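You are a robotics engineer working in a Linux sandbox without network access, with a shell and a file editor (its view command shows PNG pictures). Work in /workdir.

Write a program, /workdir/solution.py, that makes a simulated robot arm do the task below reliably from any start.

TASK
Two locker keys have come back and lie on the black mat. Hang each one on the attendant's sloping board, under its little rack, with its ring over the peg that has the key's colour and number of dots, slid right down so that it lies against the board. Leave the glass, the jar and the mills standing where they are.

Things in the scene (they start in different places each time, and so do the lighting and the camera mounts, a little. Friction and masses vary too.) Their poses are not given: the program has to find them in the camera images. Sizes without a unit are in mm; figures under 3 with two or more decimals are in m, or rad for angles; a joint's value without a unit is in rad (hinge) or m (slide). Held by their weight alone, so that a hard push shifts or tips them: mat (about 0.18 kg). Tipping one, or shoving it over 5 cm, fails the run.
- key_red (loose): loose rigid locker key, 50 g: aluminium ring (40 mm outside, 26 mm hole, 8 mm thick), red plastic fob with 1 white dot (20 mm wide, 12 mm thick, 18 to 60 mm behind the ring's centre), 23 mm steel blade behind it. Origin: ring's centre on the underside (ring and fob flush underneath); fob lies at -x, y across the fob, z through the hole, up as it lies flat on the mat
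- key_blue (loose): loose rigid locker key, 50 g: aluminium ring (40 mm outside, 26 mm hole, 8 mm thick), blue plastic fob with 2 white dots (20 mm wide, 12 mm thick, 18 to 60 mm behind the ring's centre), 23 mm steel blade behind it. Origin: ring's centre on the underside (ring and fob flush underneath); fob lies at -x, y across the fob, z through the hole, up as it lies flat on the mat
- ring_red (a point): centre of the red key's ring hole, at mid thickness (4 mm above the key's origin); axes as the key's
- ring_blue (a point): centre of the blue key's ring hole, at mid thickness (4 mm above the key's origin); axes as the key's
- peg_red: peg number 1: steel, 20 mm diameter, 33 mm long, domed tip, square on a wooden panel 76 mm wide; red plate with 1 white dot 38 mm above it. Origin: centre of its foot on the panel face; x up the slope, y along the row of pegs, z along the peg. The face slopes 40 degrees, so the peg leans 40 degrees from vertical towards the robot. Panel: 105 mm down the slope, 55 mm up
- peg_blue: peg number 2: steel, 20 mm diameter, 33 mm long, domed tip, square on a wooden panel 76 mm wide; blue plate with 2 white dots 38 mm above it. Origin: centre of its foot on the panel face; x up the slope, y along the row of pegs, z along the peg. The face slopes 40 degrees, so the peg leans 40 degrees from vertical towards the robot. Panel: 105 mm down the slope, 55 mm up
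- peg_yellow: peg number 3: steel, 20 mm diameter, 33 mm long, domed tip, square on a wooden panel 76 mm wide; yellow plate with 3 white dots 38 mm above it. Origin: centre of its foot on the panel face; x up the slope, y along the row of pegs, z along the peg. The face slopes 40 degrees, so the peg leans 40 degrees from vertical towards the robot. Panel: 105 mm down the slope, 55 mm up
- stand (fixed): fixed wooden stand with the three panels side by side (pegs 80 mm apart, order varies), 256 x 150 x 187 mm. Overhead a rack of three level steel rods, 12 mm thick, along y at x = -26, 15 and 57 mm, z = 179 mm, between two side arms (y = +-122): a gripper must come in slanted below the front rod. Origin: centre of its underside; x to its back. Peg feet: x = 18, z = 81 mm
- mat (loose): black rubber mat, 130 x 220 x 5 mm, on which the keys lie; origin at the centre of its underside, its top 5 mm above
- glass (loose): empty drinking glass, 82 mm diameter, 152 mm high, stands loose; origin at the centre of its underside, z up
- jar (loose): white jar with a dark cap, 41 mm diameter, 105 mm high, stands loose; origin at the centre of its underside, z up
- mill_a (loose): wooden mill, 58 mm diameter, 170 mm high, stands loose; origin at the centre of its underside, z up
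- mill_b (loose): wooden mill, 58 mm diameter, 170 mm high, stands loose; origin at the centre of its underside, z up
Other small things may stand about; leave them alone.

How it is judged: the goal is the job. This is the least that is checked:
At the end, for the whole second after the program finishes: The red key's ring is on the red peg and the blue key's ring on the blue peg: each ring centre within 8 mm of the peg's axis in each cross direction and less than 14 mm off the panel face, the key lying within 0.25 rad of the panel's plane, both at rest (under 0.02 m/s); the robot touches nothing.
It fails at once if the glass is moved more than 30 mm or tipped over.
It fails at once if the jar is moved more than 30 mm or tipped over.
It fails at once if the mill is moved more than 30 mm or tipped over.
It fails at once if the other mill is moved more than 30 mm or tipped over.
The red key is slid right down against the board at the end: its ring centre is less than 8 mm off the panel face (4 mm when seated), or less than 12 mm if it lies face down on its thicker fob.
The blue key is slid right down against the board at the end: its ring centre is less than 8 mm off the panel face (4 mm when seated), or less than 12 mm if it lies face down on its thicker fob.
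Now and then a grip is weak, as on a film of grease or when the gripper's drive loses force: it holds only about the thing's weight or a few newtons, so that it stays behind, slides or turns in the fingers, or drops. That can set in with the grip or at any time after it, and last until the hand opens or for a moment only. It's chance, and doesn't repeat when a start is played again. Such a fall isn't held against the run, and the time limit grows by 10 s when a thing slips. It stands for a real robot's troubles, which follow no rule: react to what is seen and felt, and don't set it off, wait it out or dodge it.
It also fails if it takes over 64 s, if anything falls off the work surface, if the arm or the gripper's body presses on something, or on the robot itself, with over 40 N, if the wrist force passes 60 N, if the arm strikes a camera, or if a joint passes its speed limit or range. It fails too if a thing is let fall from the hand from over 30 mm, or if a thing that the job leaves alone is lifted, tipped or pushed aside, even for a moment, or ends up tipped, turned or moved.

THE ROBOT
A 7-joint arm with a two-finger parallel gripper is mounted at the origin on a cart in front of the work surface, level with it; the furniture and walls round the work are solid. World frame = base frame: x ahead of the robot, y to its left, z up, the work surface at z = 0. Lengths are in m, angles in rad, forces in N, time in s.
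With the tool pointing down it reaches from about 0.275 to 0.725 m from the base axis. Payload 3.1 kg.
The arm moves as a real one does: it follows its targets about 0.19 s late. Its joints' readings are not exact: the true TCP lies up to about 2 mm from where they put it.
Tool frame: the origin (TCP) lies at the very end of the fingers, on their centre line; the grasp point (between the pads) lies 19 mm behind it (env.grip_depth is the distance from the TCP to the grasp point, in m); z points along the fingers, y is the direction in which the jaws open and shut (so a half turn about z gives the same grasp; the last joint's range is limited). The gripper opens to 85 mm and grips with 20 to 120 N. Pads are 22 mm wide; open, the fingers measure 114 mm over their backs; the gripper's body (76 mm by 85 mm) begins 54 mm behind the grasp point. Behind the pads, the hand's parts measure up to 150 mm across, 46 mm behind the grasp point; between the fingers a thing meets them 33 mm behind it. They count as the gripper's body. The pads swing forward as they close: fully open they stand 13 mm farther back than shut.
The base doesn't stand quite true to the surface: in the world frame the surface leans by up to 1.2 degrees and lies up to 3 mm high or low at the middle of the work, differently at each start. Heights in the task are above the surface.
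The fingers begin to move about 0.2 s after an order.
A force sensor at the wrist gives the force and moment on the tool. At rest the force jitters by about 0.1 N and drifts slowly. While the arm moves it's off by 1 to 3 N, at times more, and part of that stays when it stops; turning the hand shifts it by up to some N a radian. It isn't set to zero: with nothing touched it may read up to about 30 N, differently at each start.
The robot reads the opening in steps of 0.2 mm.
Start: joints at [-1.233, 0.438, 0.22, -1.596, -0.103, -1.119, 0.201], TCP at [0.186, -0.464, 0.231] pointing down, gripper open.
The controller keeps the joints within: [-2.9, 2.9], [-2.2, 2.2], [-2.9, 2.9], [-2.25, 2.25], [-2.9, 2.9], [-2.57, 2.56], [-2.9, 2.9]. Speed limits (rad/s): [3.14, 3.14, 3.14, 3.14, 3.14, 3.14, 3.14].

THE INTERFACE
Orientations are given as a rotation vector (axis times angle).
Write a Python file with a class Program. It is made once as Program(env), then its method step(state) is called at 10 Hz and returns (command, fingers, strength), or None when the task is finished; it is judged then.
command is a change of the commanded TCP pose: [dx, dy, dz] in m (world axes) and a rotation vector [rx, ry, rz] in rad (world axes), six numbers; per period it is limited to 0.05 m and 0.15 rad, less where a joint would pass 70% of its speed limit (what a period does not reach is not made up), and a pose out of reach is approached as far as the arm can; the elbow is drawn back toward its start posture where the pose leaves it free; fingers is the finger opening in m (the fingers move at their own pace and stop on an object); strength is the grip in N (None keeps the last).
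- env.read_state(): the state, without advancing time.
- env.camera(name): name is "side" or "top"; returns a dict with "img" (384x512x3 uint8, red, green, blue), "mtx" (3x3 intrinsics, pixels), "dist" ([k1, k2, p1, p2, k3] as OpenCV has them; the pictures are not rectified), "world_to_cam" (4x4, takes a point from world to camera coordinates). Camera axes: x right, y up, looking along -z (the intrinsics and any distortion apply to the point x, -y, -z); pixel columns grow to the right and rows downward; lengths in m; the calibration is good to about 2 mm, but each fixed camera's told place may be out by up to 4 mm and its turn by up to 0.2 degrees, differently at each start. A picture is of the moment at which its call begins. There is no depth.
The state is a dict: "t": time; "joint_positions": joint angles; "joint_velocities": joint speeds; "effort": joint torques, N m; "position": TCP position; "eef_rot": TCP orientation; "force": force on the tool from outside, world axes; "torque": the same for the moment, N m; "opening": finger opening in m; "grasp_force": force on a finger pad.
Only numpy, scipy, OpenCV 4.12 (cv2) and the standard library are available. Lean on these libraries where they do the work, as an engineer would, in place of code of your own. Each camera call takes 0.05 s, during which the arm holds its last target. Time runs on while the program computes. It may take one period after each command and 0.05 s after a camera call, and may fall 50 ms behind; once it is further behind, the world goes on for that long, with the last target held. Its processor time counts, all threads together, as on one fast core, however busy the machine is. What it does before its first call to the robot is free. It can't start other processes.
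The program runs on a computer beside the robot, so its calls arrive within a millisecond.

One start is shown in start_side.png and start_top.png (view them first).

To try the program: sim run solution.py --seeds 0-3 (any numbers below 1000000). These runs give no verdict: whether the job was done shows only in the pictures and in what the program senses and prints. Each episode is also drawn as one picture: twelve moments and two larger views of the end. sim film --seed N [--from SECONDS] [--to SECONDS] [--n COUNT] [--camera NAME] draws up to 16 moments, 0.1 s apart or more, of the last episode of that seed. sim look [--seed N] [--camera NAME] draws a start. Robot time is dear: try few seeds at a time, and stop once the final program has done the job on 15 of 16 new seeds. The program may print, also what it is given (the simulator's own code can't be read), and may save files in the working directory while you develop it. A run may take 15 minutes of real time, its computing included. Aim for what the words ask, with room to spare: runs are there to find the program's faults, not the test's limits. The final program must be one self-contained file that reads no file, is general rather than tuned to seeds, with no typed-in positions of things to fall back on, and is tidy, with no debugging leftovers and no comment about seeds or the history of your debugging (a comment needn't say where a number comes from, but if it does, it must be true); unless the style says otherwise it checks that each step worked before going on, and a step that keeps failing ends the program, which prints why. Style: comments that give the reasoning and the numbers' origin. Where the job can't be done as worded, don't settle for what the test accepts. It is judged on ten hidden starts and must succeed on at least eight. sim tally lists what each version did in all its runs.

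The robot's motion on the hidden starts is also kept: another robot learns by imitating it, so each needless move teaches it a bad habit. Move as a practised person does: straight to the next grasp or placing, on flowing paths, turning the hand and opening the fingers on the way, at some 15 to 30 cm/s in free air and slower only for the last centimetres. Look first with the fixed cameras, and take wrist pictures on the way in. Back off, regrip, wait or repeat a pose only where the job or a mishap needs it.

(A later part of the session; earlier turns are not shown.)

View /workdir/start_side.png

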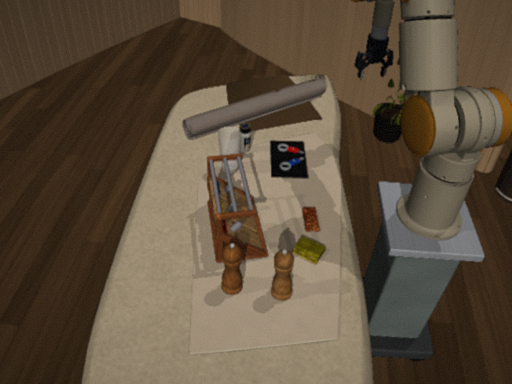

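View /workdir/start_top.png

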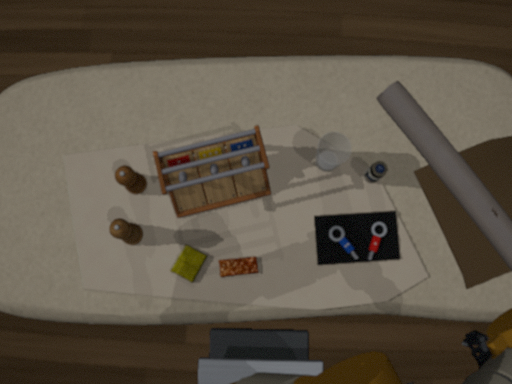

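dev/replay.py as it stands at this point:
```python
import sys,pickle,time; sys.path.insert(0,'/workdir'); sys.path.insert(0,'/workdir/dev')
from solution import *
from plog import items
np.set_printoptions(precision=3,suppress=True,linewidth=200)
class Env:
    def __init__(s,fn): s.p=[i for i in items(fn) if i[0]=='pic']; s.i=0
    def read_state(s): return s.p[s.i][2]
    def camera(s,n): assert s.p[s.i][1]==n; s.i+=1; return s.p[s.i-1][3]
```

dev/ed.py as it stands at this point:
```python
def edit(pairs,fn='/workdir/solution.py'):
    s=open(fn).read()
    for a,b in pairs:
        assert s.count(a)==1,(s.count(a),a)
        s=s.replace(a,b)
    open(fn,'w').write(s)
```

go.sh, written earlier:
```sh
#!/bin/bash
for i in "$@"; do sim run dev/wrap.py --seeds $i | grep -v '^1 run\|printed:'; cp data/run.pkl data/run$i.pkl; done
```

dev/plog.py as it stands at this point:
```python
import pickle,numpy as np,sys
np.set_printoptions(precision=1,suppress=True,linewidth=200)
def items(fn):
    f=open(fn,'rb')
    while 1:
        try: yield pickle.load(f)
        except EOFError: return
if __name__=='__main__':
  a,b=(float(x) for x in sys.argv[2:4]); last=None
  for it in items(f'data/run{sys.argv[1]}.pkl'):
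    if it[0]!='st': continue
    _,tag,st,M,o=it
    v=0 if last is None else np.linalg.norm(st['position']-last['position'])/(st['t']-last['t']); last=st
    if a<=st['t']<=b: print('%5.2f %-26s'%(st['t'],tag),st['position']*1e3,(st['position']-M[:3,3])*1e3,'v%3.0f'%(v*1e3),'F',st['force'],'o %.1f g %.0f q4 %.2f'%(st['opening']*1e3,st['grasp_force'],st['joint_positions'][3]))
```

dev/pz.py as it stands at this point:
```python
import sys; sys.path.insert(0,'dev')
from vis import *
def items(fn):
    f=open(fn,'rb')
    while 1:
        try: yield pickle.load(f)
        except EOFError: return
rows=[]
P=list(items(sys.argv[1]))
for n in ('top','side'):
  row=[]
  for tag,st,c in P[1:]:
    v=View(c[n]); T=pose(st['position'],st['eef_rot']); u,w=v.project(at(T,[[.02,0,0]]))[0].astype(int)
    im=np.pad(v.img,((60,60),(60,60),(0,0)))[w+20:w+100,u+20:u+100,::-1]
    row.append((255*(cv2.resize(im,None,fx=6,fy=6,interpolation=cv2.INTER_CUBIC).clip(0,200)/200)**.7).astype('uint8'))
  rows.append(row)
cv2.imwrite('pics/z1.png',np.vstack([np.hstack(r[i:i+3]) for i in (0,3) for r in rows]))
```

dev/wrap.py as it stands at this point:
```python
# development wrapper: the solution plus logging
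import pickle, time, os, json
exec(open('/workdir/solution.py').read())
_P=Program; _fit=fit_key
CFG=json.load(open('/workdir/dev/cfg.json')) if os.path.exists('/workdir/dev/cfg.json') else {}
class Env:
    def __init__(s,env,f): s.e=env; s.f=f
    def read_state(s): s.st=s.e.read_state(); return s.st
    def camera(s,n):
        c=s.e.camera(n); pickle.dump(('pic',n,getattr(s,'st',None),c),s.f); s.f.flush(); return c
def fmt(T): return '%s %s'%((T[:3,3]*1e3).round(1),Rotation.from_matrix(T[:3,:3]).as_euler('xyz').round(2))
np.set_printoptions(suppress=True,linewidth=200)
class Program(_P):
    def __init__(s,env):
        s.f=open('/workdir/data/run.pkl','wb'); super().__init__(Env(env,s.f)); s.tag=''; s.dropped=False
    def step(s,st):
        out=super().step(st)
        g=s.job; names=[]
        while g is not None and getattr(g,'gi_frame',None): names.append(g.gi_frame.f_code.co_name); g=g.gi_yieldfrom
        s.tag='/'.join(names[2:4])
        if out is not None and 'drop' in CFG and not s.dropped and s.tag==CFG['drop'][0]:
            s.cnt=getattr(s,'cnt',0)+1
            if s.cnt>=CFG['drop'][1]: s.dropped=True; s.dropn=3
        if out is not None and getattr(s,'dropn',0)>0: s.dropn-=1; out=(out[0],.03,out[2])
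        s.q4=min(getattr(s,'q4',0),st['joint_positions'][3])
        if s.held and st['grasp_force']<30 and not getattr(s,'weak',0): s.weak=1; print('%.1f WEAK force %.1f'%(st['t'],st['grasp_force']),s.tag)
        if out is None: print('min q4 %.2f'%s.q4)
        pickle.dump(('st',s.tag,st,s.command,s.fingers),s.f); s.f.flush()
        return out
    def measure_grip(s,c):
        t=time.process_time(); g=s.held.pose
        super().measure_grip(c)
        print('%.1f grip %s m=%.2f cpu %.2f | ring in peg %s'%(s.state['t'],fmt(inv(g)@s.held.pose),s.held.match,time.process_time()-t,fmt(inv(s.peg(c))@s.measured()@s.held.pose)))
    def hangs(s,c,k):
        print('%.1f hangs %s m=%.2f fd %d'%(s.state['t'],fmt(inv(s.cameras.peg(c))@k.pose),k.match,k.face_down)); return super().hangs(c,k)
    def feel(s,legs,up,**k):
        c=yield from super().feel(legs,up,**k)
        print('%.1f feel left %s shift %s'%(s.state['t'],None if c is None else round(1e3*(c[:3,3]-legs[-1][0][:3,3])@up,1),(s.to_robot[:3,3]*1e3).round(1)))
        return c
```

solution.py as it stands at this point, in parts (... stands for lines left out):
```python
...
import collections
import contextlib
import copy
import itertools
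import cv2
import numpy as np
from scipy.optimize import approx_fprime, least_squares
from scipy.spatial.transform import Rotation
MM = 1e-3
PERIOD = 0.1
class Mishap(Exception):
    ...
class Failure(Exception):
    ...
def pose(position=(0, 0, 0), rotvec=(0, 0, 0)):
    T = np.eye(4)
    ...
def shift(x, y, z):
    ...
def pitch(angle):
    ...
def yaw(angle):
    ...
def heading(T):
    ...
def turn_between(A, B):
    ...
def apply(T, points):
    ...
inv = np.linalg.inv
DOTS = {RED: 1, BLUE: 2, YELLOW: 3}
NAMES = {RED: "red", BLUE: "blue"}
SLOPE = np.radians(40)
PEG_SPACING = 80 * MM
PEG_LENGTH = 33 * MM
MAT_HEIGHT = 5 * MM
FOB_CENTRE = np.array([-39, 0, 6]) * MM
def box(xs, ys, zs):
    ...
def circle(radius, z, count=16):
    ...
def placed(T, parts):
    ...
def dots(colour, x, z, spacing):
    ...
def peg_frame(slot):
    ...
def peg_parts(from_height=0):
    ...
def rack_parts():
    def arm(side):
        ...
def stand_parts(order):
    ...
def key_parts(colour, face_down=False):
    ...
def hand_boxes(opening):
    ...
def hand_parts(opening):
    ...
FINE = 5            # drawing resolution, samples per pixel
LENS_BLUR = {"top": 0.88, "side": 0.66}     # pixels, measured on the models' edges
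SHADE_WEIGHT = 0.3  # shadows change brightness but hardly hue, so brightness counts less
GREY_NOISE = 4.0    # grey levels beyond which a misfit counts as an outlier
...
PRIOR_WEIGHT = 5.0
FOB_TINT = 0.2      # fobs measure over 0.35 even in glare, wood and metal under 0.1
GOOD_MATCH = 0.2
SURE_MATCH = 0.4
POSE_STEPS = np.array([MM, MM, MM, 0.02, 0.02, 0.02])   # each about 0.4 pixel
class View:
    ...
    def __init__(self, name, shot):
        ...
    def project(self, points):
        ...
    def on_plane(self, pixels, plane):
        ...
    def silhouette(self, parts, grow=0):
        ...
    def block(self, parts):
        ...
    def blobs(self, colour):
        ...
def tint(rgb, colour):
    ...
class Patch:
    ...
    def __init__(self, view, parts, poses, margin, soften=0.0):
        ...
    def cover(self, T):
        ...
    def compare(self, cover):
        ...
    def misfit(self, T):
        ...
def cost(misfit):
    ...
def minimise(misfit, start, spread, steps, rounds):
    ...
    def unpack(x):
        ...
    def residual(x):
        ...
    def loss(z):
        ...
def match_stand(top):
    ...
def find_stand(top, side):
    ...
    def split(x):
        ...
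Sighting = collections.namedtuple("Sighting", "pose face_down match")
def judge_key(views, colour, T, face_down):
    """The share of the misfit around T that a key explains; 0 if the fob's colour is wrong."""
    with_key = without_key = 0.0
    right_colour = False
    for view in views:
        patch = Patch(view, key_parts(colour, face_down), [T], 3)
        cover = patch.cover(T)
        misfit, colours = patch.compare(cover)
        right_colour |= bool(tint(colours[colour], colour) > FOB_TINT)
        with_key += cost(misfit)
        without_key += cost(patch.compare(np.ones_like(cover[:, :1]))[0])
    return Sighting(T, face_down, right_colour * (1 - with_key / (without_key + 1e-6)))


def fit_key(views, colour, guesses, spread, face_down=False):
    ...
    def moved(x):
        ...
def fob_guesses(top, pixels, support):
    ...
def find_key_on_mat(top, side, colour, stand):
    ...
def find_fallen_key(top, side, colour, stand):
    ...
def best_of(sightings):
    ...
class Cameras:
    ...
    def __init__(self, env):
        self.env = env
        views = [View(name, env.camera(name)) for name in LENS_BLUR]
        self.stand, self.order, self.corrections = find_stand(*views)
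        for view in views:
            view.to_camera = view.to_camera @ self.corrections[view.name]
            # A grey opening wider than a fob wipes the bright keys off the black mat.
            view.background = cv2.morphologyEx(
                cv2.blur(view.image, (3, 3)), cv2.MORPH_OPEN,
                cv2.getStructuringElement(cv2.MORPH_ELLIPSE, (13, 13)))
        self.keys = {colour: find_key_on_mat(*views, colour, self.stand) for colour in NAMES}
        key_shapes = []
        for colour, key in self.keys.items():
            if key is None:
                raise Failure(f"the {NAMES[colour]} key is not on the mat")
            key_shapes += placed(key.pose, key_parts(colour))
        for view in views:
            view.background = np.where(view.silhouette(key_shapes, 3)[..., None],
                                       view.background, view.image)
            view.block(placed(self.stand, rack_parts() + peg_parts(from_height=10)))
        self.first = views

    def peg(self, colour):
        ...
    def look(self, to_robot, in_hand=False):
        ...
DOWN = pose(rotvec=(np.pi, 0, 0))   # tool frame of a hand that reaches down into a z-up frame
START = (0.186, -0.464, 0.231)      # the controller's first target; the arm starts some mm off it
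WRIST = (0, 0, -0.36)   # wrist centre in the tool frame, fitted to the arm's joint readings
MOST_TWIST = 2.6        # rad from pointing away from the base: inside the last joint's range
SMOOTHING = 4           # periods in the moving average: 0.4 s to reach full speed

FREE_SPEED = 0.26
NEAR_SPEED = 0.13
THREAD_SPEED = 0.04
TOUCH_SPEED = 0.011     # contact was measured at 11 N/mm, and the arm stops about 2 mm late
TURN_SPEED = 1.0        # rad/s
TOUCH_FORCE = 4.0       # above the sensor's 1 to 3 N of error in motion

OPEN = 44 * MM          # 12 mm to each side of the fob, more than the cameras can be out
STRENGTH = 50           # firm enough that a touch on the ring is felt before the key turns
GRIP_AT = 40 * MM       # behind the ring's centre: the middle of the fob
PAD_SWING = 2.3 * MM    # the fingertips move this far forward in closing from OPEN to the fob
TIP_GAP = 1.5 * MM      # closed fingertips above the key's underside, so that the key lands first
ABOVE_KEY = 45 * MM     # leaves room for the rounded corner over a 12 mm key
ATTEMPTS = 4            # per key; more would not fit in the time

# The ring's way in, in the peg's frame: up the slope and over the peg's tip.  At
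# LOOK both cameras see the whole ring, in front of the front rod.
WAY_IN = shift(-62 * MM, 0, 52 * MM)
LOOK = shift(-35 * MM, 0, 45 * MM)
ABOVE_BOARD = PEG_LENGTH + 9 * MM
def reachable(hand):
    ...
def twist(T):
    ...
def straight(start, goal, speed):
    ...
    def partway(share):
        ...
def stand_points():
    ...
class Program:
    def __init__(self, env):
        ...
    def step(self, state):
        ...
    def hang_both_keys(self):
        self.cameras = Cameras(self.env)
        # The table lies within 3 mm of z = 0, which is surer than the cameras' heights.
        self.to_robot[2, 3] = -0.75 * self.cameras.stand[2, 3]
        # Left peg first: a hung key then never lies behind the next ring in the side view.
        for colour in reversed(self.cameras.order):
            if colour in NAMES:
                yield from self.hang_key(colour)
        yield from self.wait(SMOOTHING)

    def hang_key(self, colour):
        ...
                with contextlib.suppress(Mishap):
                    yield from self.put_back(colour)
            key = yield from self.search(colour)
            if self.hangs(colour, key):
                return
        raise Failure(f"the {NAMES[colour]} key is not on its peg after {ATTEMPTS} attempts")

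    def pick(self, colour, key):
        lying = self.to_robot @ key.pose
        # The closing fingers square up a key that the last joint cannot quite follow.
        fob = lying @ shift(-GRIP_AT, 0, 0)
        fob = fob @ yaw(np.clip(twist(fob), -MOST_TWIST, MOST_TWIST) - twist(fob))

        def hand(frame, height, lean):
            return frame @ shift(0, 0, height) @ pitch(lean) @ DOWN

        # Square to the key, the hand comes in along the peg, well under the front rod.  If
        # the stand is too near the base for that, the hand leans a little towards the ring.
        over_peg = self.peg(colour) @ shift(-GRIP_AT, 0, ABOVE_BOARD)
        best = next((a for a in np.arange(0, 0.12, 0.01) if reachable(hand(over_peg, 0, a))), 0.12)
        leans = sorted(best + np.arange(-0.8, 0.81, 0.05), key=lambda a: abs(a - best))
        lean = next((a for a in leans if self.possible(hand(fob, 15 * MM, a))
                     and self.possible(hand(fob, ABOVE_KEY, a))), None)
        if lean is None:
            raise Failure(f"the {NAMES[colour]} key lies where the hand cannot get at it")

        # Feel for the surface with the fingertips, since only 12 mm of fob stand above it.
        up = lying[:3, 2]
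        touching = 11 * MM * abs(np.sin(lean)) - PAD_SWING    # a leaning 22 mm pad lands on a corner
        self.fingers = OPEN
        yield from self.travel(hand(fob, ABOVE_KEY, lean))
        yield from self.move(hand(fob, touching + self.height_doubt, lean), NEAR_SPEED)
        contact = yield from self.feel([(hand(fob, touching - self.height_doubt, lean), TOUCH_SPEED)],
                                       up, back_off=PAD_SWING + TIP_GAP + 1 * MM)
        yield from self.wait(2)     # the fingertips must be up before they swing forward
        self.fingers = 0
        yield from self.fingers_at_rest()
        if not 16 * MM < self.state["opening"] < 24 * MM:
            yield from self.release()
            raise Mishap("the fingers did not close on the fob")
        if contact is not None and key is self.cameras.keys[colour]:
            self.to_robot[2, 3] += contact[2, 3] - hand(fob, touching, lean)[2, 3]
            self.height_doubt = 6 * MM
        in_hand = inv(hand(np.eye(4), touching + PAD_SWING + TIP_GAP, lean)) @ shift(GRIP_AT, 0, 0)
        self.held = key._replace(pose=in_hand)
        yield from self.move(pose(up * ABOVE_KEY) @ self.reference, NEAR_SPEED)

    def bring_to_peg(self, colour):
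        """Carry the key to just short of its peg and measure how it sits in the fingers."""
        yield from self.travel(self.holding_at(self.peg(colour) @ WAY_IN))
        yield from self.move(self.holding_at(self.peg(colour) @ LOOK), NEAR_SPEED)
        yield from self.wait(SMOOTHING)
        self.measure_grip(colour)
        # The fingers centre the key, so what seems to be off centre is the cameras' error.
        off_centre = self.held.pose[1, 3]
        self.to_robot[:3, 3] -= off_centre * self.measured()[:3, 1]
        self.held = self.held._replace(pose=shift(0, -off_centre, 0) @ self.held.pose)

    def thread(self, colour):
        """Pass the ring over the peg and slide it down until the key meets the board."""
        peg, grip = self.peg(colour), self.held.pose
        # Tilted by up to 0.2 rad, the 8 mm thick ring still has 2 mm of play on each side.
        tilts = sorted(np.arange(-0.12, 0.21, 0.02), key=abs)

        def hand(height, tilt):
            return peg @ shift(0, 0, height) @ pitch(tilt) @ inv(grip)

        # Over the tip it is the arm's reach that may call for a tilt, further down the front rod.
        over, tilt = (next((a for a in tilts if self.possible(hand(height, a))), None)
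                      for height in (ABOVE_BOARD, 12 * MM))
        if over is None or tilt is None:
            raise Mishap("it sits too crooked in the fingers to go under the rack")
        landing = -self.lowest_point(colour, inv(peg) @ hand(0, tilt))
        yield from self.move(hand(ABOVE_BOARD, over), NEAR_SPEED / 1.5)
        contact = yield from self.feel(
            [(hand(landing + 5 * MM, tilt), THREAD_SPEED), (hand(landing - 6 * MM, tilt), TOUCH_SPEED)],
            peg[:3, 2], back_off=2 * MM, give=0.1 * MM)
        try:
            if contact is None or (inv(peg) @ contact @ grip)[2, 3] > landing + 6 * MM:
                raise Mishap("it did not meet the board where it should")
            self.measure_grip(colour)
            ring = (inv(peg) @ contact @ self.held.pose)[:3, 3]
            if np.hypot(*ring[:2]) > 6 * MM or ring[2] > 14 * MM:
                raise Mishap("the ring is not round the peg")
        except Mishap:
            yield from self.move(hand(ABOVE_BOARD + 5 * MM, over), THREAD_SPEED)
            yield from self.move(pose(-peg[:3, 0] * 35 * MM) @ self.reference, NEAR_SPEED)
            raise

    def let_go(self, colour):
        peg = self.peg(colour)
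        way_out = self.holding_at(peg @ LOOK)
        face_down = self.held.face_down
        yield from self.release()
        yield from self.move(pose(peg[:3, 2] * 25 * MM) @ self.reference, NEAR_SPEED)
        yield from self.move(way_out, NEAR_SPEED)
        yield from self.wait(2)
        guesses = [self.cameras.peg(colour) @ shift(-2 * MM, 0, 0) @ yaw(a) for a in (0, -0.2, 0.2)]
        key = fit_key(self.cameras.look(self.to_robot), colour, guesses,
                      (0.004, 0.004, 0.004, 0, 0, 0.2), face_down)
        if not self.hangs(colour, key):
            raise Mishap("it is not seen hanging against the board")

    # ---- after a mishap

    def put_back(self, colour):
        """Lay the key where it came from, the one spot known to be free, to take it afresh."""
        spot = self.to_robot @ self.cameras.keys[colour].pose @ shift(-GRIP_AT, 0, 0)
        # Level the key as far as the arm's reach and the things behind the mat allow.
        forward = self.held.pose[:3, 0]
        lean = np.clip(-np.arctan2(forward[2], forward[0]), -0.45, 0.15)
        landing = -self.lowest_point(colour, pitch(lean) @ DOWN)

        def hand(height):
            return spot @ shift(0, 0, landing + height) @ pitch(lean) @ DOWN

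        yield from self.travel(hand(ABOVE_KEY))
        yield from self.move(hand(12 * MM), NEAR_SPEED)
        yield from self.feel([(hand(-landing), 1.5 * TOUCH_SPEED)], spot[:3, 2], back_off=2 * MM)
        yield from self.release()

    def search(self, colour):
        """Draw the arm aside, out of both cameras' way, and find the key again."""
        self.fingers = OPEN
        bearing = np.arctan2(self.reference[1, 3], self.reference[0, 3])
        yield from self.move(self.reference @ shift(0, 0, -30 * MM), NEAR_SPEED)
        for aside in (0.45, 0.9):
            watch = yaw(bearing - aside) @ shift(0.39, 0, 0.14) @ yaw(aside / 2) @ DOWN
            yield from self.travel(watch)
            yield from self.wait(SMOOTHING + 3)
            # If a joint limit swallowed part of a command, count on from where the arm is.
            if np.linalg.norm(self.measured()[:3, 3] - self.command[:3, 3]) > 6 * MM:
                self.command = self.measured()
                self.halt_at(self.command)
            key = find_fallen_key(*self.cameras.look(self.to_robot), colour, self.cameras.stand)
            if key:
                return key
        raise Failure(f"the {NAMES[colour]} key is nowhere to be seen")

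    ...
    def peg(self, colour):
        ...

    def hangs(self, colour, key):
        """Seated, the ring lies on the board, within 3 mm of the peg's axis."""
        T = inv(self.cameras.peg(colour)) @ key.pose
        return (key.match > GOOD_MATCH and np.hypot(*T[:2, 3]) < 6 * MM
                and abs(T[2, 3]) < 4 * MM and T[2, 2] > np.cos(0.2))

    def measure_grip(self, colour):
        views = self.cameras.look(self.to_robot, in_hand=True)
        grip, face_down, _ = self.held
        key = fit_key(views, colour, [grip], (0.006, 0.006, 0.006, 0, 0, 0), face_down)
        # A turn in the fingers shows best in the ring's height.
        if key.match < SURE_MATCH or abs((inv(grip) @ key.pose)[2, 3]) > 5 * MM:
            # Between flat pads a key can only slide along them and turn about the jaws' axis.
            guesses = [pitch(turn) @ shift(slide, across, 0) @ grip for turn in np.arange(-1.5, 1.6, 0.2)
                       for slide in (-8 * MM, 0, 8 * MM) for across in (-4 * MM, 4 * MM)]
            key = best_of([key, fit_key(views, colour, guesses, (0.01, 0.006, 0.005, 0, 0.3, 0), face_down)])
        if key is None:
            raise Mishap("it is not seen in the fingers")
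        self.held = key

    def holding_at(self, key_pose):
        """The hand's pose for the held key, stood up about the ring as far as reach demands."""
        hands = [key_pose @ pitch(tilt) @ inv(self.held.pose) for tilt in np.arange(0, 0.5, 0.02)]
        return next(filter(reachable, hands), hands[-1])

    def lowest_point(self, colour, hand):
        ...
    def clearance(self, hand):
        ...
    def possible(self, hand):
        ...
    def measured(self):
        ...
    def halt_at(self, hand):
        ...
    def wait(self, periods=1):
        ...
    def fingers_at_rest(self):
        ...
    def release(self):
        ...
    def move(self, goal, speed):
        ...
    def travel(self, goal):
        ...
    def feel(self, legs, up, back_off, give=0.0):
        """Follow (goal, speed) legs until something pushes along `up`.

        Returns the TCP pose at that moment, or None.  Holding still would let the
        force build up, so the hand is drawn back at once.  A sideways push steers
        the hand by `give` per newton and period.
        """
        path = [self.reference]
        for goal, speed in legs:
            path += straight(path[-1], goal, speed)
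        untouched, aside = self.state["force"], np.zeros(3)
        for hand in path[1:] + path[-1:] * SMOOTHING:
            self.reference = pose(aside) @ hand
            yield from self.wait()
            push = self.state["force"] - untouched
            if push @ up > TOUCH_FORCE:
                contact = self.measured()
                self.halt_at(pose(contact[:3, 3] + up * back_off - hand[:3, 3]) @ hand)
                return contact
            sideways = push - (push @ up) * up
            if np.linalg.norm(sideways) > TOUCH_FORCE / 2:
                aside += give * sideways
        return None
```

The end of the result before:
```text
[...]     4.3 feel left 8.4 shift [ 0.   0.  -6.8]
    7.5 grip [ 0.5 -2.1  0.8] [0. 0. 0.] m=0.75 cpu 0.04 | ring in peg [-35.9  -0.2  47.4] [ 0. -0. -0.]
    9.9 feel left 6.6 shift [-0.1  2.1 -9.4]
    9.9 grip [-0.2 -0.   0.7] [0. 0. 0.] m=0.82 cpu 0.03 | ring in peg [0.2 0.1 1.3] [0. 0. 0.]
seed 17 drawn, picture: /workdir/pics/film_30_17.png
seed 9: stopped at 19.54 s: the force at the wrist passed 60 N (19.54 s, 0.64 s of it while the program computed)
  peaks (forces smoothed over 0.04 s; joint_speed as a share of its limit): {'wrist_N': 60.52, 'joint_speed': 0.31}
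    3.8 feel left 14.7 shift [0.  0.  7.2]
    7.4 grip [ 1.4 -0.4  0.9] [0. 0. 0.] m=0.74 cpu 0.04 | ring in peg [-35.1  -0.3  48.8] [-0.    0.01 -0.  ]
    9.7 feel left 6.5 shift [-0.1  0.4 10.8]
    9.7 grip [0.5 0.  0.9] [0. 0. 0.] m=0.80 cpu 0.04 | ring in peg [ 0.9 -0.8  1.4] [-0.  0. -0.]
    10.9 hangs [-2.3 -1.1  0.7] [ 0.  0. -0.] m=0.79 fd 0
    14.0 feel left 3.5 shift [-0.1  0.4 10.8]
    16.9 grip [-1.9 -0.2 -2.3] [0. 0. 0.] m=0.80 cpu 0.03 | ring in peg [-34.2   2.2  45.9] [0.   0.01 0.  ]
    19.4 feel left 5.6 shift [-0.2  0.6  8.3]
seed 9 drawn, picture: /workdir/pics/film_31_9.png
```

```bash
cd /workdir; python3 dev/plog.py 17 9.3 11; echo; python3 dev/plog.py 3 4.1 6.5;  python3 dev/plog.py 3 9.5 11; echo; python3 dev/plog.py 1 14.7 16.5; python3 dev/plog.py 1 19.7 21
cat > dev/pz.py <<'EOF'
from replay import *
# pz.py seed pairs...
P=[i for i in items(f'data/run{sys.argv[1]}.pkl') if i[0]=='pic']; cols=[]
for k in map(int,sys.argv[2:]):
  col=[]
  for _,n,st,c in P[2*k:2*k+2]:
    v=View(n,c); T=pose(st['position'],st['eef_rot']); u,w=v.project(apply(T,[[.02,0,0]]))[0].astype(int)
    im=np.pad(v.image,((60,60),(60,60),(0,0)))[w+20:w+100,u+20:u+100,::-1]
    im=(255*(cv2.resize(im,None,fx=6,fy=6,interpolation=cv2.INTER_CUBIC).clip(0,200)/200)**.7).astype('uint8').copy()
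    cv2.putText(im,'%.1f'%st['t'],(5,20),0,.7,(0,255,255),2); col.append(im)
  cols.append(np.vstack(col))
cv2.imwrite('pics/z1.png',np.hstack(cols))
EOF
python3 dev/pz.py 1 4 5 7 8
```

View /workdir/pics/z1.png

```text
 9.38 thread/feel                [612.  152.8  61.4] [-3.3 -0.6  3.7] v 29 F [ 7.7  1.  -3.1] o 18.5 g 49 q4 -1.88
 9.47 thread/feel                [613.5 153.   59.9] [-2.5 -0.5  3. ] v 22 F [ 7.5  0.9 -3. ] o 18.5 g 49 q4 -1.88
 9.57 thread/feel                [614.7 153.2  58.7] [-2.  -0.3  2.7] v 16 F [ 7.6  1.  -3.1] o 18.5 g 49 q4 -1.87
 9.68 thread/feel                [615.6 153.4  57.9] [-1.8 -0.1  2.7] v 13 F [ 7.3  0.6 -3.3] o 18.5 g 49 q4 -1.87
 9.78 thread/feel                [616.4 153.5  57. ] [-1.7 -0.   2.7] v 12 F [ 7.5  0.8 -3.4] o 18.5 g 49 q4 -1.87
 9.88 let_go/release             [616.7 153.6  56.7] [ 1.3  0.1 -1.5] v  4 F [-15.3   2.8  23. ] o 18.5 g 53 q4 -1.87

 4.15 pick/feel                  [ 467.8 -251.5    0.3] [0.2 0.  3.2] v 10 F [ 2.7 -0.2  0.2] o 44.1 g 0 q4 -1.58
 4.25 pick/feel                  [ 467.8 -251.4   -0.7] [0.2 0.  3.2] v 11 F [2.6 0.  0.2] o 44.1 g 0 q4 -1.58
 4.35 pick/wait                  [ 467.8 -251.5   -1.6] [ 0.1  0.  -4.8] v  9 F [1.7 0.8 6.3] o 44.1 g 3 q4 -1.58
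 4.45 pick/wait                  [ 467.9 -251.5   -1.8] [ 0.2 -0.  -5. ] v  2 F [ 0.5  1.9 13.3] o 44.1 g 7 q4 -1.57
 4.55 pick/fingers_at_rest       [ 467.9 -251.4   -1.7] [ 0.2  0.1 -4.9] v  1 F [-0.2  0.2 10.2] o 44.1 g 5 q4 -1.57
 4.65 pick/fingers_at_rest       [ 467.8 -251.4   -1.6] [ 0.1  0.1 -4.7] v  2 F [ 1.6 -1.5  4.4] o 44.1 g 2 q4 -1.57
 4.75 pick/fingers_at_rest       [ 467.6 -250.6   -1.1] [-0.1  0.9 -4.3] v  9 F [ 2.6  0.  -0. ] o 44.1 g 0 q4 -1.57
 4.85 pick/fingers_at_rest       [ 467.6 -250.4    0.5] [-0.1  1.1 -2.7] v 15 F [ 2.4  0.4 -0.2] o 30.8 g 0 q4 -1.57
 4.95 pick/fingers_at_rest       [ 468. -251.    2.] [ 0.3  0.5 -1.2] v 17 F [ 2.3 -0.2 -0.3] o 18.4 g 51 q4 -1.57
 5.05 pick/move                  [ 468.  -251.3    2.6] [ 0.4  0.3 -3.4] v  7 F [ 2.6 -0.1 -0.7] o 18.4 g 51 q4 -1.57
 5.15 pick/move                  [ 467.9 -251.3    3. ] [ 0.4  0.2 -8.6] v  4 F [ 2.8 -0.1 -0.7] o 18.4 g 51 q4 -1.57
 5.25 pick/move                  [ 467.7 -251.2    4.4] [  0.4   0.4 -15.7] v 14 F [ 2.7 -0.2 -0.7] o 19.9 g 5 q4 -1.57
 5.35 pick/move                  [ 467.5 -251.2    8.2] [  0.5   0.3 -23.1] v 38 F [ 3.  -0.  -0.7] o 18.2 g 54 q4 -1.57
 5.45 bring_to_peg/travel        [ 467.3 -251.5   14.8] [  0.   -6.4 -25.2] v 66 F [ 3.  -0.2 -0.4] o 18.2 g 54 q4 -1.57
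 5.55 bring_to_peg/travel        [ 467.1 -251.9   24. ] [ -0.9 -19.7 -22. ] v 93 F [ 2.8 -0.2 -1.1] o 18.2 g 54 q4 -1.57
 5.65 bring_to_peg/travel        [ 470.  -252.5   34.9] [  0.8 -39.7 -14.6] v112 F [ 4.3 -1.7  0.7] o 18.2 g 54 q4 -1.57
 5.75 bring_to_peg/travel        [ 468.4 -242.3   42.3] [ -2.5 -55.4  -8.1] v127 F [ 2.6 -0.5  0.1] o 18.2 g 54 q4 -1.60
 5.85 bring_to_peg/travel        [ 470.7 -226.    47.3] [ -1.9 -65.   -4. ] v172 F [ 2.7 -0.7 -0.1] o 18.2 g 54 q4 -1.65
 5.95 bring_to_peg/travel        [ 472.5 -205.9   50.5] [ -1.7 -70.8  -1.6] v204 F [ 3.  -0.6 -0. ] o 18.2 g 54 q4 -1.72
 6.05 bring_to_peg/travel        [ 474.1 -181.2   52.2] [ -1.8 -71.9  -0.9] v248 F [ 2.1 -0.9  0.5] o 18.2 g 54 q4 -1.80
 6.15 bring_to_peg/travel        [ 475.7 -155.    53.3] [ -1.9 -71.7  -0.6] v262 F [ 2.2 -0.8 -0.5] o 18.2 g 54 q4 -1.87
 6.25 bring_to_peg/travel        [ 477.3 -129.1   54.3] [ -2.  -71.7  -0.6] v260 F [ 2.1  0.7 -0.1] o 18.2 g 54 q4 -1.94
 6.35 bring_to_peg/travel        [ 479.  -103.6   55.3] [ -1.9 -72.1  -0.5] v256 F [ 2.2  1.1 -0.9] o 18.2 g 54 q4 -2.00
 6.45 bring_to_peg/travel        [480.7 -78.   56.1] [ -1.9 -72.3  -0.5] v257 F [ 2.9 -0.6 -0.5] o 18.2 g 54 q4 -2.05
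 9.56 thread/feel                [568.7  77.2  61.5] [-2.3 -0.4  3.1] v 22 F [ 2.6 -0.5  0. ] o 18.2 g 54 q4 -2.13
 9.66 thread/feel                [569.8  77.4  60.4] [-2.  -0.4  2.8] v 16 F [ 2.4 -0.1 -0.2] o 18.2 g 54 q4 -2.13
 9.76 thread/feel                [570.7  77.6  59.5] [-1.7 -0.3  2.8] v 13 F [ 2.5 -0.1 -0. ] o 18.2 g 54 q4 -2.13
 9.86 thread/feel                [571.6  77.7  58.8] [-1.5 -0.3  2.9] v 12 F [ 2.2 -0.2 -0.4] o 18.2 g 54 q4 -2.13
 9.96 thread/feel                [572.5  77.8  58.1] [-1.3 -0.3  3. ] v 12 F [ 2.3 -0.2 -0.3] o 18.2 g 54 q4 -2.12
10.06 thread/feel                [573.4  77.9  57.4] [-1.2 -0.3  3.1] v 11 F [0.8 0.1 1. ] o 18.2 g 55 q4 -2.12
10.16 thread/move                [573.6  77.9  57.1] [ 2.   0.3 -2.2] v  4 F [-19.3   2.4  28.6] o 18.2 g 59 q4 -2.12

14.75 pick/feel                  [ 442.1 -321.6    6.9] [ 0.3 -0.5  3.8] v 15 F [ 1.  -5.2 -2.7] o 44.1 g 0 q4 -1.66
14.85 pick/wait                  [ 442.1 -321.6    6.2] [-0.1  0.  -4.8] v  7 F [-0.9 -1.4 11.4] o 44.1 g 7 q4 -1.65
14.95 pick/wait                  [ 442.2 -321.7    6.1] [-0.  -0.  -4.9] v  1 F [-3.   0.4 20. ] o 44.1 g 11 q4 -1.65
15.05 pick/fingers_at_rest       [ 442.2 -321.6    6.2] [-0.  -0.  -4.8] v  1 F [-4.1 -2.  11.1] o 44.1 g 7 q4 -1.65
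15.15 pick/fingers_at_rest       [ 442.1 -321.5    6.4] [-0.1  0.1 -4.6] v  3 F [-1.  -6.3  0.8] o 44.1 g 2 q4 -1.65
15.25 pick/fingers_at_rest       [ 442.2 -320.8    6.8] [-0.   0.8 -4.2] v  8 F [ 0.8 -4.9 -3.2] o 44.1 g 0 q4 -1.64
15.35 pick/fingers_at_rest       [ 442.4 -320.8    8.5] [ 0.2  0.8 -2.5] v 17 F [ 1.1 -5.4 -2.7] o 30.8 g 0 q4 -1.64
15.45 pick/fingers_at_rest       [ 442.6 -321.3    9.9] [ 0.4  0.4 -1.1] v 15 F [ 0.9 -5.3 -3.1] o 18.5 g 49 q4 -1.64
15.55 pick/move                  [ 442.5 -321.4   10.5] [ 0.3  0.3 -3.3] v  6 F [ 0.8 -5.1 -3.4] o 18.5 g 49 q4 -1.64
15.65 pick/move                  [ 442.5 -321.4   10.9] [ 0.1  0.2 -8.6] v  4 F [ 0.7 -5.2 -3.6] o 18.4 g 54 q4 -1.64
15.75 pick/move                  [ 442.3 -321.3   12.2] [ -0.2   0.4 -15.7] v 14 F [ 0.6 -4.7 -4. ] o 19.4 g 18 q4 -1.64
15.85 pick/move                  [ 442.2 -321.3   16. ] [ -0.4   0.4 -23.1] v 38 F [ 0.6 -5.1 -3.5] o 18.2 g 54 q4 -1.63
15.95 bring_to_peg/travel        [ 442.2 -321.7   22.6] [ -2.4  -5.9 -25. ] v 66 F [ 1.1 -5.4 -3.6] o 18.2 g 54 q4 -1.63
16.05 bring_to_peg/travel        [ 442.  -322.3   31.9] [ -6.1 -18.3 -21.4] v 94 F [ 0.7 -5.3 -3.8] o 18.2 g 54 q4 -1.63
16.15 bring_to_peg/travel        [ 443.9 -321.4   42. ] [ -9.6 -35.2 -14.3] v103 F [-0.2 -5.4 -3.4] o 18.2 g 54 q4 -1.63
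16.25 bring_to_peg/travel        [ 447.9 -314.4   50.5] [-12.6 -51.9  -6. ] v118 F [ 1.3 -5.9 -3. ] o 18.2 g 55 q4 -1.64
16.35 bring_to_peg/travel        [ 450.3 -298.9   54.2] [-17.3 -60.   -2.5] v161 F [ 0.2 -6.  -3.1] o 18.2 g 55 q4 -1.67
16.45 bring_to_peg/travel        [ 456.  -279.4   56.3] [-18.5 -64.1  -0.7] v205 F [ 0.9 -5.1 -3.4] o 18.2 g 55 q4 -1.71
19.75 thread/feel                [623.6  54.3  70.7] [-3.9 -1.4  7.7] v 38 F [ 0.4 -5.8 -3. ] o 18.2 g 55 q4 -2.03
19.85 thread/feel                [626.   54.9  67.9] [-2.9 -1.3  6.7] v 37 F [ 0.7 -5.4 -3.2] o 18.2 g 55 q4 -2.02
19.95 thread/feel                [628.1  55.6  65.3] [-1.8 -1.   5.5] v 34 F [ 0.7 -5.2 -3. ] o 18.2 g 55 q4 -2.02
20.05 thread/feel                [629.9  56.1  63.1] [-0.7 -0.6  4.2] v 29 F [ 0.3 -5.2 -3.2] o 18.2 g 55 q4 -2.01
20.15 thread/feel                [631.3  56.5  61.4] [-0.  -0.5  3.3] v 22 F [ 0.  -5.3 -2.6] o 18.2 g 55 q4 -2.01
20.25 thread/move                [632.   56.8  60.2] [ 1.8  0.6 -2.3] v 14 F [-4.3 -6.2  1.8] o 18.2 g 55 q4 -2.01
20.64 thread/move                [632.9  56.9  58.8] [ 3.9  1.1 -5.1] v  4 F [-13.3  -7.3  13. ] o 18.2 g 57 q4 -2.00
20.74 thread/move                [632.9  56.8  58.7] [ 5.7  1.6 -7.3] v  1 F [-11.7  -5.7  10.4] o 18.2 g 57 q4 -2.00
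20.84 thread/move                [633.8  55.5  60.5] [ 9.1  1.1 -8.5] v 24 F [-6.4 -5.2 -1.4] o 18.2 g 55 q4 -2.00
20.94 thread/move                [632.7  55.5  62.4] [10.4  1.9 -9.5] v 22 F [-1.1 -4.1 -5.2] o 18.2 g 55 q4 -2.01
```

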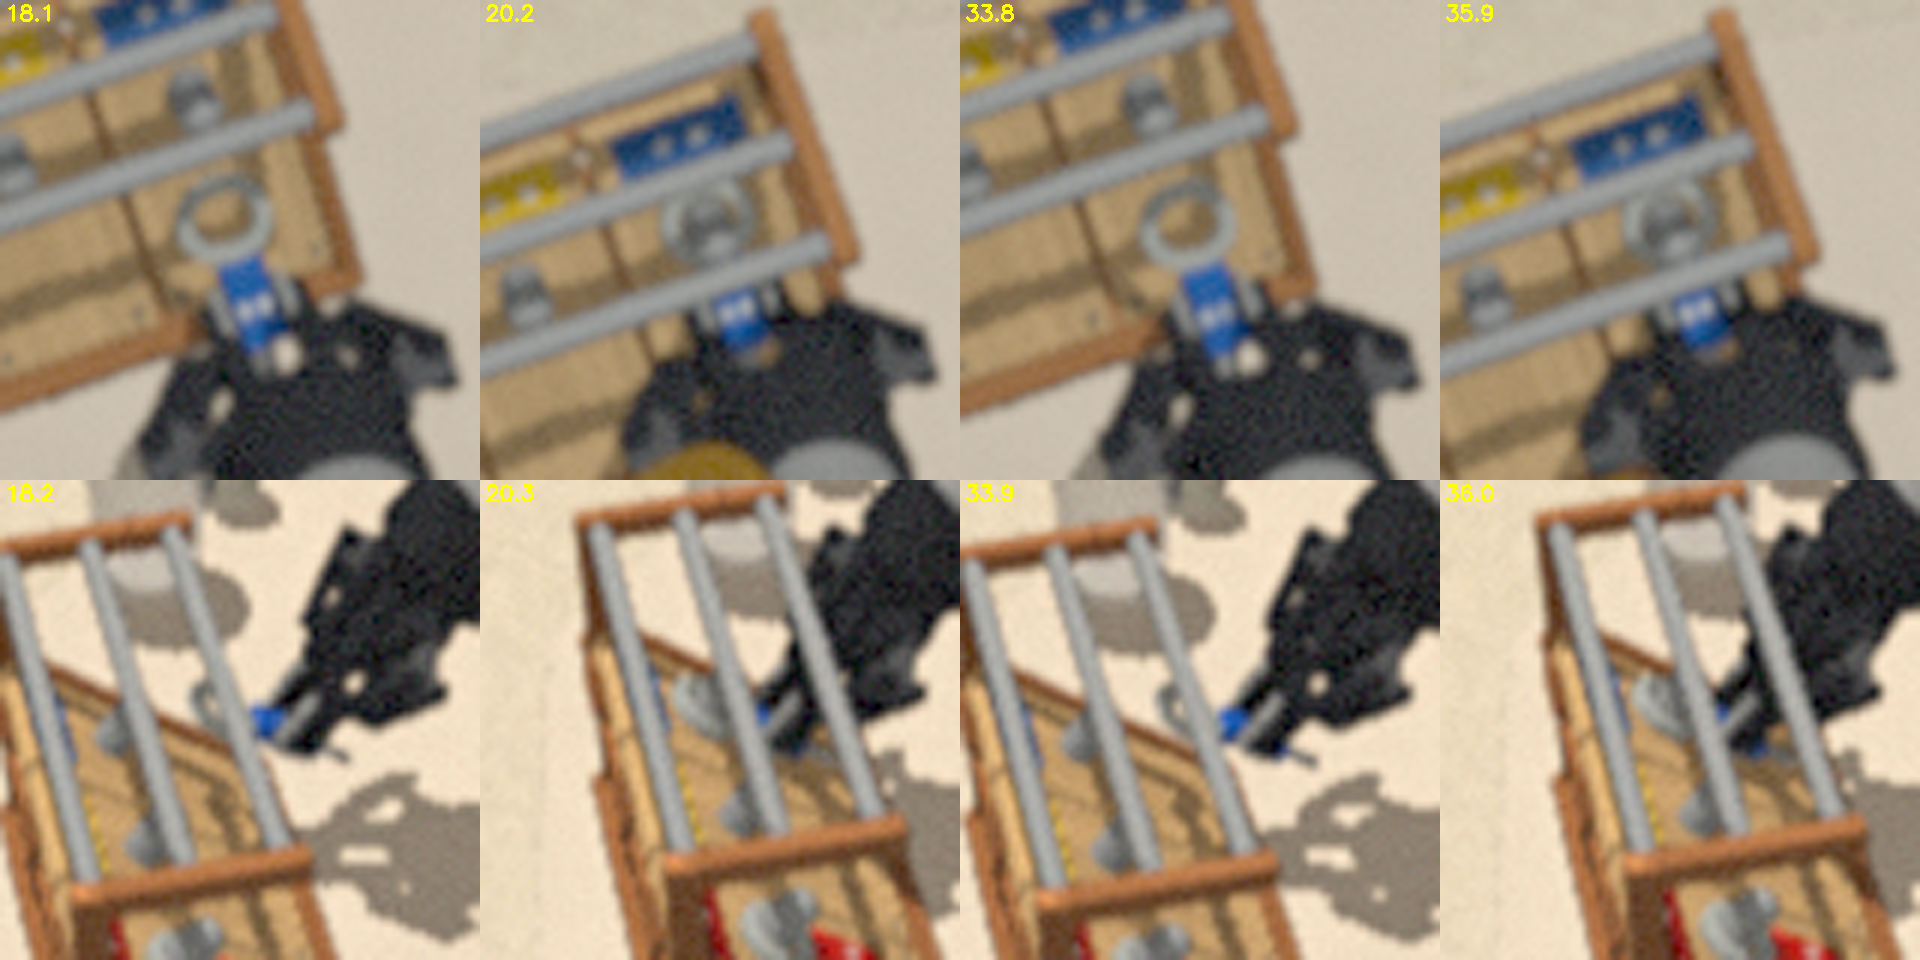

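```bash
cd /workdir; python3 - <<'EOF'
import sys; sys.path.insert(0,'dev')
from ed import edit
s=open('solution.py').read()
a=s.index('    def pick(self'); b=s.index('    def search(self')
s=s[:a]+'''    def pick(self, colour, key):
        # The closing fingers square up a key that the last joint cannot quite follow.
        fob = self.to_robot @ key.pose @ shift(-GRIP_AT, 0, 0)
        fob = fob @ yaw(np.clip(twist(fob), -MOST_TWIST, MOST_TWIST) - twist(fob))
        up = fob[:3, 2]

        def hand(height, lean):
            return fob @ shift(0, 0, height) @ pitch(lean) @ DOWN

        # Square to the key, unless it has fallen where the hand must lean to get at it.
        lean = next((a for a in sorted(np.linspace(-0.8, 0.8, 33), key=abs)
                     if self.possible(hand(15 * MM, a)) and self.possible(hand(ABOVE_KEY, a))), None)
        if lean is None:
            raise Failure(f"the {NAMES[colour]} key lies where the hand cannot get at it")

        # Feel for the surface with the fingertips, since only 12 mm of fob stand above it.
        touching = 11 * MM * abs(np.sin(lean)) - PAD_SWING    # a leaning 22 mm pad lands on a corner
        self.fingers = OPEN
        yield from self.travel(hand(ABOVE_KEY, lean))
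        yield from self.move(hand(touching + self.height_doubt, lean), NEAR_SPEED)
        # The extra millimetre is lost to the joints' friction.
        contact = yield from self.feel([(hand(touching - self.height_doubt, lean), TOUCH_SPEED)],
                                       up, back_off=PAD_SWING + TIP_GAP + 1 * MM)
        self.fingers = 0
        yield from self.fingers_at_rest()
        if not 16 * MM < self.state["opening"] < 24 * MM:
            yield from self.release()
            raise Mishap("the fingers did not close on the fob")
        if contact is not None and key is self.cameras.keys[colour]:
            self.to_robot[2, 3] += contact[2, 3] - hand(touching, lean)[2, 3]
            self.height_doubt = 7 * MM
        self.held = key._replace(
            pose=inv(hand(touching + PAD_SWING + TIP_GAP, lean)) @ fob @ shift(GRIP_AT, 0, 0))
        yield from self.move(pose(up * ABOVE_KEY) @ self.reference, NEAR_SPEED)

    def bring_to_peg(self, colour):
        """Carry the key to just short of its peg and measure how it sits in the fingers."""
        yield from self.travel(self.holding_at(self.peg(colour) @ WAY_IN))
        yield from self.move(self.holding_at(self.peg(colour) @ LOOK), NEAR_SPEED)
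        yield from self.wait(SMOOTHING)
        if not self.measure_grip(colour):
            raise Mishap("it is not seen in the fingers")
        # The fingers centre the key, so what seems to be off centre is the cameras' error.
        off_centre = self.held.pose[1, 3]
        self.to_robot[:3, 3] -= off_centre * self.measured()[:3, 1]
        self.held = self.held._replace(pose=shift(0, -off_centre, 0) @ self.held.pose)

    def thread(self, colour):
        """Pass the ring over the peg and slide it down until it meets the board."""
        peg, grip = self.peg(colour), self.held.pose

        def hand(height, tilt):
            return peg @ shift(0, 0, height) @ pitch(tilt) @ inv(grip)

        # Tilted by up to 0.22 rad, the 8 mm thick ring still has nearly 2 mm of play each way.
        # Over the tip the arm's reach may call for more tilt, further down the rack for less.
        tilts = sorted(np.linspace(0.04, 0.22, 10), key=lambda a: abs(a - RING_FIRST))
        over, tilt = (next((a for a in tilts if self.possible(hand(height, a))), None)
                      for height in (ABOVE_BOARD, 8 * MM))
        if over is None or tilt is None:
            raise Mishap("it sits too crooked in the fingers to go under the rack")
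        landing = -self.lowest_point(colour, inv(peg) @ hand(0, tilt))
        yield from self.move(hand(ABOVE_BOARD, over), NEAR_SPEED / 1.5)
        # The travel ends before the fob, 40 mm from the ring's centre, could land flat and hard.
        contact = yield from self.feel(
            [(hand(landing + 6 * MM, tilt), THREAD_SPEED), (hand(landing - 30 * MM * tilt, tilt), TOUCH_SPEED)],
            peg[:3, 2], back_off=0.5 * MM, give=0.1 * MM)

        # A key that has come loose pushes back too little to feel, so look as well.
        seen = self.measure_grip(colour)
        ring = (inv(peg) @ self.measured() @ self.held.pose)[:3, 3]
        if (seen or contact is not None) and np.hypot(*ring[:2]) < 6 * MM and ring[2] < 12 * MM:
            return
        yield from self.move(hand(ABOVE_BOARD + 5 * MM, over), THREAD_SPEED)
        yield from self.move(pose(-peg[:3, 0] * 35 * MM) @ self.reference, NEAR_SPEED)
        raise Mishap("the ring did not go down round the peg")

    def let_go(self, colour):
        peg = self.peg(colour)
        way_out = self.holding_at(peg @ LOOK)
        face_down = self.held.face_down
        yield from self.release()
        yield from self.move(pose(peg[:3, 2] * 25 * MM) @ self.reference, NEAR_SPEED)
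        yield from self.move(way_out, NEAR_SPEED)
        yield from self.wait(2)
        guesses = [self.cameras.peg(colour) @ shift(-2 * MM, 0, 0) @ yaw(a) for a in (0, -0.2, 0.2)]
        key = fit_key(self.cameras.look(self.to_robot), colour, guesses,
                      (0.004, 0.004, 0.004, 0, 0, 0.2), face_down)
        if not self.hangs(colour, key):
            raise Mishap("it is not seen hanging against the board")

    # ---- after a mishap

    def put_back(self, colour):
        """Lay the key where it came from, the one spot known to be free, to take it afresh."""
        spot = self.to_robot @ self.cameras.keys[colour].pose @ shift(-GRIP_AT, 0, 0)
        # Level the key, ring first, as far as the arm's reach and the things behind the mat allow.
        forward = self.held.pose[:3, 0]
        lean = np.clip(RING_FIRST - np.arctan2(forward[2], forward[0]), -0.45, 0.15)
        landing = -self.lowest_point(colour, pitch(lean) @ DOWN)

        def hand(height):
            return spot @ shift(0, 0, landing + height) @ pitch(lean) @ DOWN

        yield from self.travel(hand(ABOVE_KEY))
        yield from self.move(hand(10 * MM), NEAR_SPEED)
        yield from self.feel([(hand(0), TOUCH_SPEED)], spot[:3, 2], back_off=2 * MM)
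        yield from self.release()

'''+s[b:]
open('solution.py','w').write(s)
edit([
('''    def measure_grip(self, colour):
''','''    def measure_grip(self, colour):
        """Update how the key sits in the hand; False if it cannot be made out."""
'''),
('''        if key is None:
            raise Mishap("it is not seen in the fingers")
        self.held = key
''','''        self.held = key or self.held
        return key is not None
'''),
("for tilt in np.arange(0, 0.5, 0.02)]","for tilt in np.arange(RING_FIRST, 0.6, 0.02)]"),
('''                self.halt_at(pose(contact[:3, 3] + up * back_off - hand[:3, 3]) @ hand)
''','''                self.halt_at(pose(contact[:3, 3] + up * back_off - hand[:3, 3]) @ hand)
                yield from self.wait(2)     # the arm's lag
'''),
("TOUCH_SPEED = 0.011     # contact was measured at 11 N/mm, and the arm stops about 2 mm late","TOUCH_SPEED = 0.010     # fingertips on the mat give by 11 N/mm, and the arm stops 2 mm late"),
("TOUCH_FORCE = 4.0       # above the sensor's 1 to 3 N of error in motion","TOUCH_FORCE = 3.0       # the sensor errs by up to 1.5 N at the speeds at which the hand feels"),
("ATTEMPTS = 4 ","""# Landing flat on the board measured 35 N/mm.  Tipped by this angle the ring lands
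# first, and the key gives by turning between the pads.
RING_FIRST = 0.1
ATTEMPTS = 4 """),
("-0.75 * self.cameras.stand[2, 3]","-self.cameras.stand[2, 3]"),
('''    """The share of the misfit around T that a key explains; 0 if the fob's colour is wrong."""
    with_key = without_key = 0.0
    right_colour = False
''','''    """The share of the misfit around T that a key explains; 0 if the fob's colour is wrong."""
    with_key = without_key = 0.0
    fob_tints = []
'''),
('''        right_colour |= bool(tint(colours[colour], colour) > FOB_TINT)
''','''        if cover[:, patch.materials.index(colour)].sum() > 20:     # else the fob is hidden
            fob_tints.append(tint(colours[colour], colour))
'''),
('''    return Sighting(T, face_down, right_colour *''','''    right_colour = max(fob_tints, default=1) > FOB_TINT
    return Sighting(T, face_down, right_colour *'''),
])
edit([("        super().measure_grip(c)\n","        ok=super().measure_grip(c)\n"),("s.measured()@s.held.pose)))\n","s.measured()@s.held.pose)),ok); return ok\n")],'dev/wrap.py')
EOF
dev/go.sh 3 1; python3 dev/plog.py 3 9 11
```

```text
seed 3: ran (22.72 s, 0.53 s of it while the program computed)
  peaks (forces smoothed over 0.04 s; joint_speed as a share of its limit): {'wrist_N': 20.15, 'joint_speed': 0.3}
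    4.5 feel left 7.6 shift [ 0.   0.  -0.1]
    7.3 grip [-3.5 -3.9 -1.4] [0. 0. 0.] m=0.83 cpu 0.04 | ring in peg [-41.6  -4.5  46.2] [-0.    0.27 -0.  ] True
    10.3 feel left 1.3 shift [-0.6  3.9 -3.5]
    10.3 grip [-1.8 -0.3 -0. ] [0. 0. 0.] m=0.57 cpu 0.03 | ring in peg [-0.8 -0.8 -0.2] [-0.   0.1 -0. ] True
    11.5 hangs [-2.3 -0.8  0.3] [-0.    0.   -0.02] m=0.81 fd 0
    14.4 feel left 6.0 shift [-0.6  3.9 -3.5]
    16.7 grip [-3.1 -0.5 -3.4] [0. 0. 0.] m=0.60 cpu 0.03 | ring in peg [-40.    1.9  43.4] [0.   0.25 0.  ] True
    19.7 feel left 0.7 shift [-0.7  4.4 -4.5]
    19.7 grip [-0.3 -0.4  2.7] [0. 0. 0.] m=0.67 cpu 0.03 | ring in peg [ 0.3 -1.1  2.2] [-0.   0.1 -0. ] True
    20.9 hangs [-1.8 -0.5  1.8] [-0.    0.   -0.01] m=0.75 fd 0
    min q4 -2.18
seed 3 drawn, picture: /workdir/pics/film_32_3.png
seed 1: ran (24.27 s, 0.68 s of it while the program computed)
  peaks (forces smoothed over 0.04 s; joint_speed as a share of its limit): {'wrist_N': 16.73, 'joint_speed': 0.29}
    4.7 feel left 7.7 shift [ 0.   0.  -4.5]
    7.8 grip [-2.4  0.6 -1.3] [0. 0. 0.] m=0.68 cpu 0.04 | ring in peg [-39.8   0.2  45.4] [ 0.   0.1 -0. ] True
    10.7 feel left 1.4 shift [ 0.2 -0.6 -7.8]
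    10.7 grip [1.2 0.3 3.3] [0. 0. 0.] m=0.72 cpu 0.03 | ring in peg [1.8 0.1 3.1] [-0.   0.1 -0. ] True
    11.9 hangs [-1.5 -0.5  1.6] [ 0.    0.   -0.03] m=0.77 fd 0
    15.6 feel left 9.1 shift [ 0.2 -0.6 -7.8]
    18.7 grip [-4.7  2.6  1.7] [0. 0. 0.] m=0.77 cpu 0.04 | ring in peg [-40.5   1.8  48.4] [-0.   0.1  0. ] True
    21.3 feel left 3.2 shift [ 1.  -3.  -5.7]
    21.3 grip [0.4 0.5 1.5] [0. 0. 0.] m=0.73 cpu 0.03 | ring in peg [ 1.1 -1.1  3.1] [-0.    0.08 -0.  ] True
    22.5 hangs [-1.   0.6  1.3] [0.   0.   0.06] m=0.85 fd 0
    min q4 -2.20
seed 1 drawn, picture: /workdir/pics/film_33_1.png
 9.03 thread/feel                [560.8  75.3  71.8] [-4.8 -0.8  6.4] v 36 F [ 2.8  0.1 -0.4] o 18.5 g 49 q4 -2.13
 9.12 thread/feel                [562.8  75.6  69.1] [-3.9 -0.6  5. ] v 33 F [ 2.7 -0.4 -0.4] o 18.5 g 49 q4 -2.13
 9.22 thread/feel                [564.5  75.8  67. ] [-2.8 -0.5  3.5] v 27 F [ 2.4 -0.  -0.4] o 18.5 g 49 q4 -2.13
 9.32 thread/feel                [565.9  76.1  65.5] [-2.  -0.4  2.7] v 21 F [ 2.2 -0.2 -0.4] o 18.5 g 49 q4 -2.12
 9.43 thread/feel                [566.8  76.2  64.5] [-1.6 -0.3  2.3] v 14 F [ 2.2 -0.2 -0.3] o 18.5 g 49 q4 -2.12
 9.53 thread/feel                [567.6  76.4  63.8] [-1.4 -0.3  2.3] v 11 F [ 2.4 -0.3 -0.2] o 18.5 g 49 q4 -2.12
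 9.62 thread/feel                [568.5  76.5  63.3] [-1.1 -0.2  2.5] v 10 F [ 2.5 -0.  -0.2] o 18.5 g 49 q4 -2.12
 9.72 thread/feel                [569.3  76.6  62.7] [-0.9 -0.2  2.6] v 10 F [ 2.5 -0.2 -0.2] o 18.5 g 49 q4 -2.11
 9.82 thread/feel                [570.1  76.7  62.2] [-0.7 -0.3  2.7] v 10 F [ 2.4 -0.1 -0.3] o 18.5 g 49 q4 -2.11
 9.93 thread/feel                [570.9  76.7  61.6] [-0.3 -0.2  2.7] v 10 F [ 2.6 -0.2 -0.2] o 18.5 g 49 q4 -2.11
10.03 thread/feel                [571.6  76.8  61. ] [ 0.1 -0.2  2.4] v  9 F [1.1 0.1 1.2] o 18.5 g 50 q4 -2.11
10.12 thread/feel                [571.9  76.8  60.4] [ 0.3  0.1 -0.4] v  7 F [-0.3  0.   3.9] o 18.5 g 50 q4 -2.11
10.22 thread/feel                [572.2  76.9  60. ] [ 0.6  0.1 -0.8] v  5 F [-1.2 -0.2  6.2] o 18.5 g 50 q4 -2.10
10.32 let_go/release             [572.   76.7  59.5] [ 0.4 -0.1 -1.3] v  5 F [-1.9 -0.4  7.4] o 18.5 g 50 q4 -2.10
10.53 let_go/release             [571.3  76.   58.6] [-0.3 -0.7 -2.2] v  7 F [-2.5 -0.4  8.9] o 18.5 g 51 q4 -2.10
10.62 let_go/release             [571.1  75.9  58.3] [-0.5 -0.8 -2.5] v  4 F [-2.6 -0.6  9.1] o 18.5 g 51 q4 -2.10
10.72 let_go/move                [569.7  76.3  56.8] [ 0.2 -0.1 -6.3] v 20 F [ 2.3 -0.2 -0.6] o 31.8 g 0 q4 -2.10
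10.82 let_go/move                [570.3  76.4  58.1] [ 4.8  0.6 -9.7] v 14 F [ 2.1  0.1 -0.1] o 43.8 g 0 q4 -2.10
10.93 let_go/move                [571.7  76.7  61.3] [ 12.8   2.  -10.9] v 35 F [ 2.2 -0.1 -0.1] o 44.1 g 0 q4 -2.10
```

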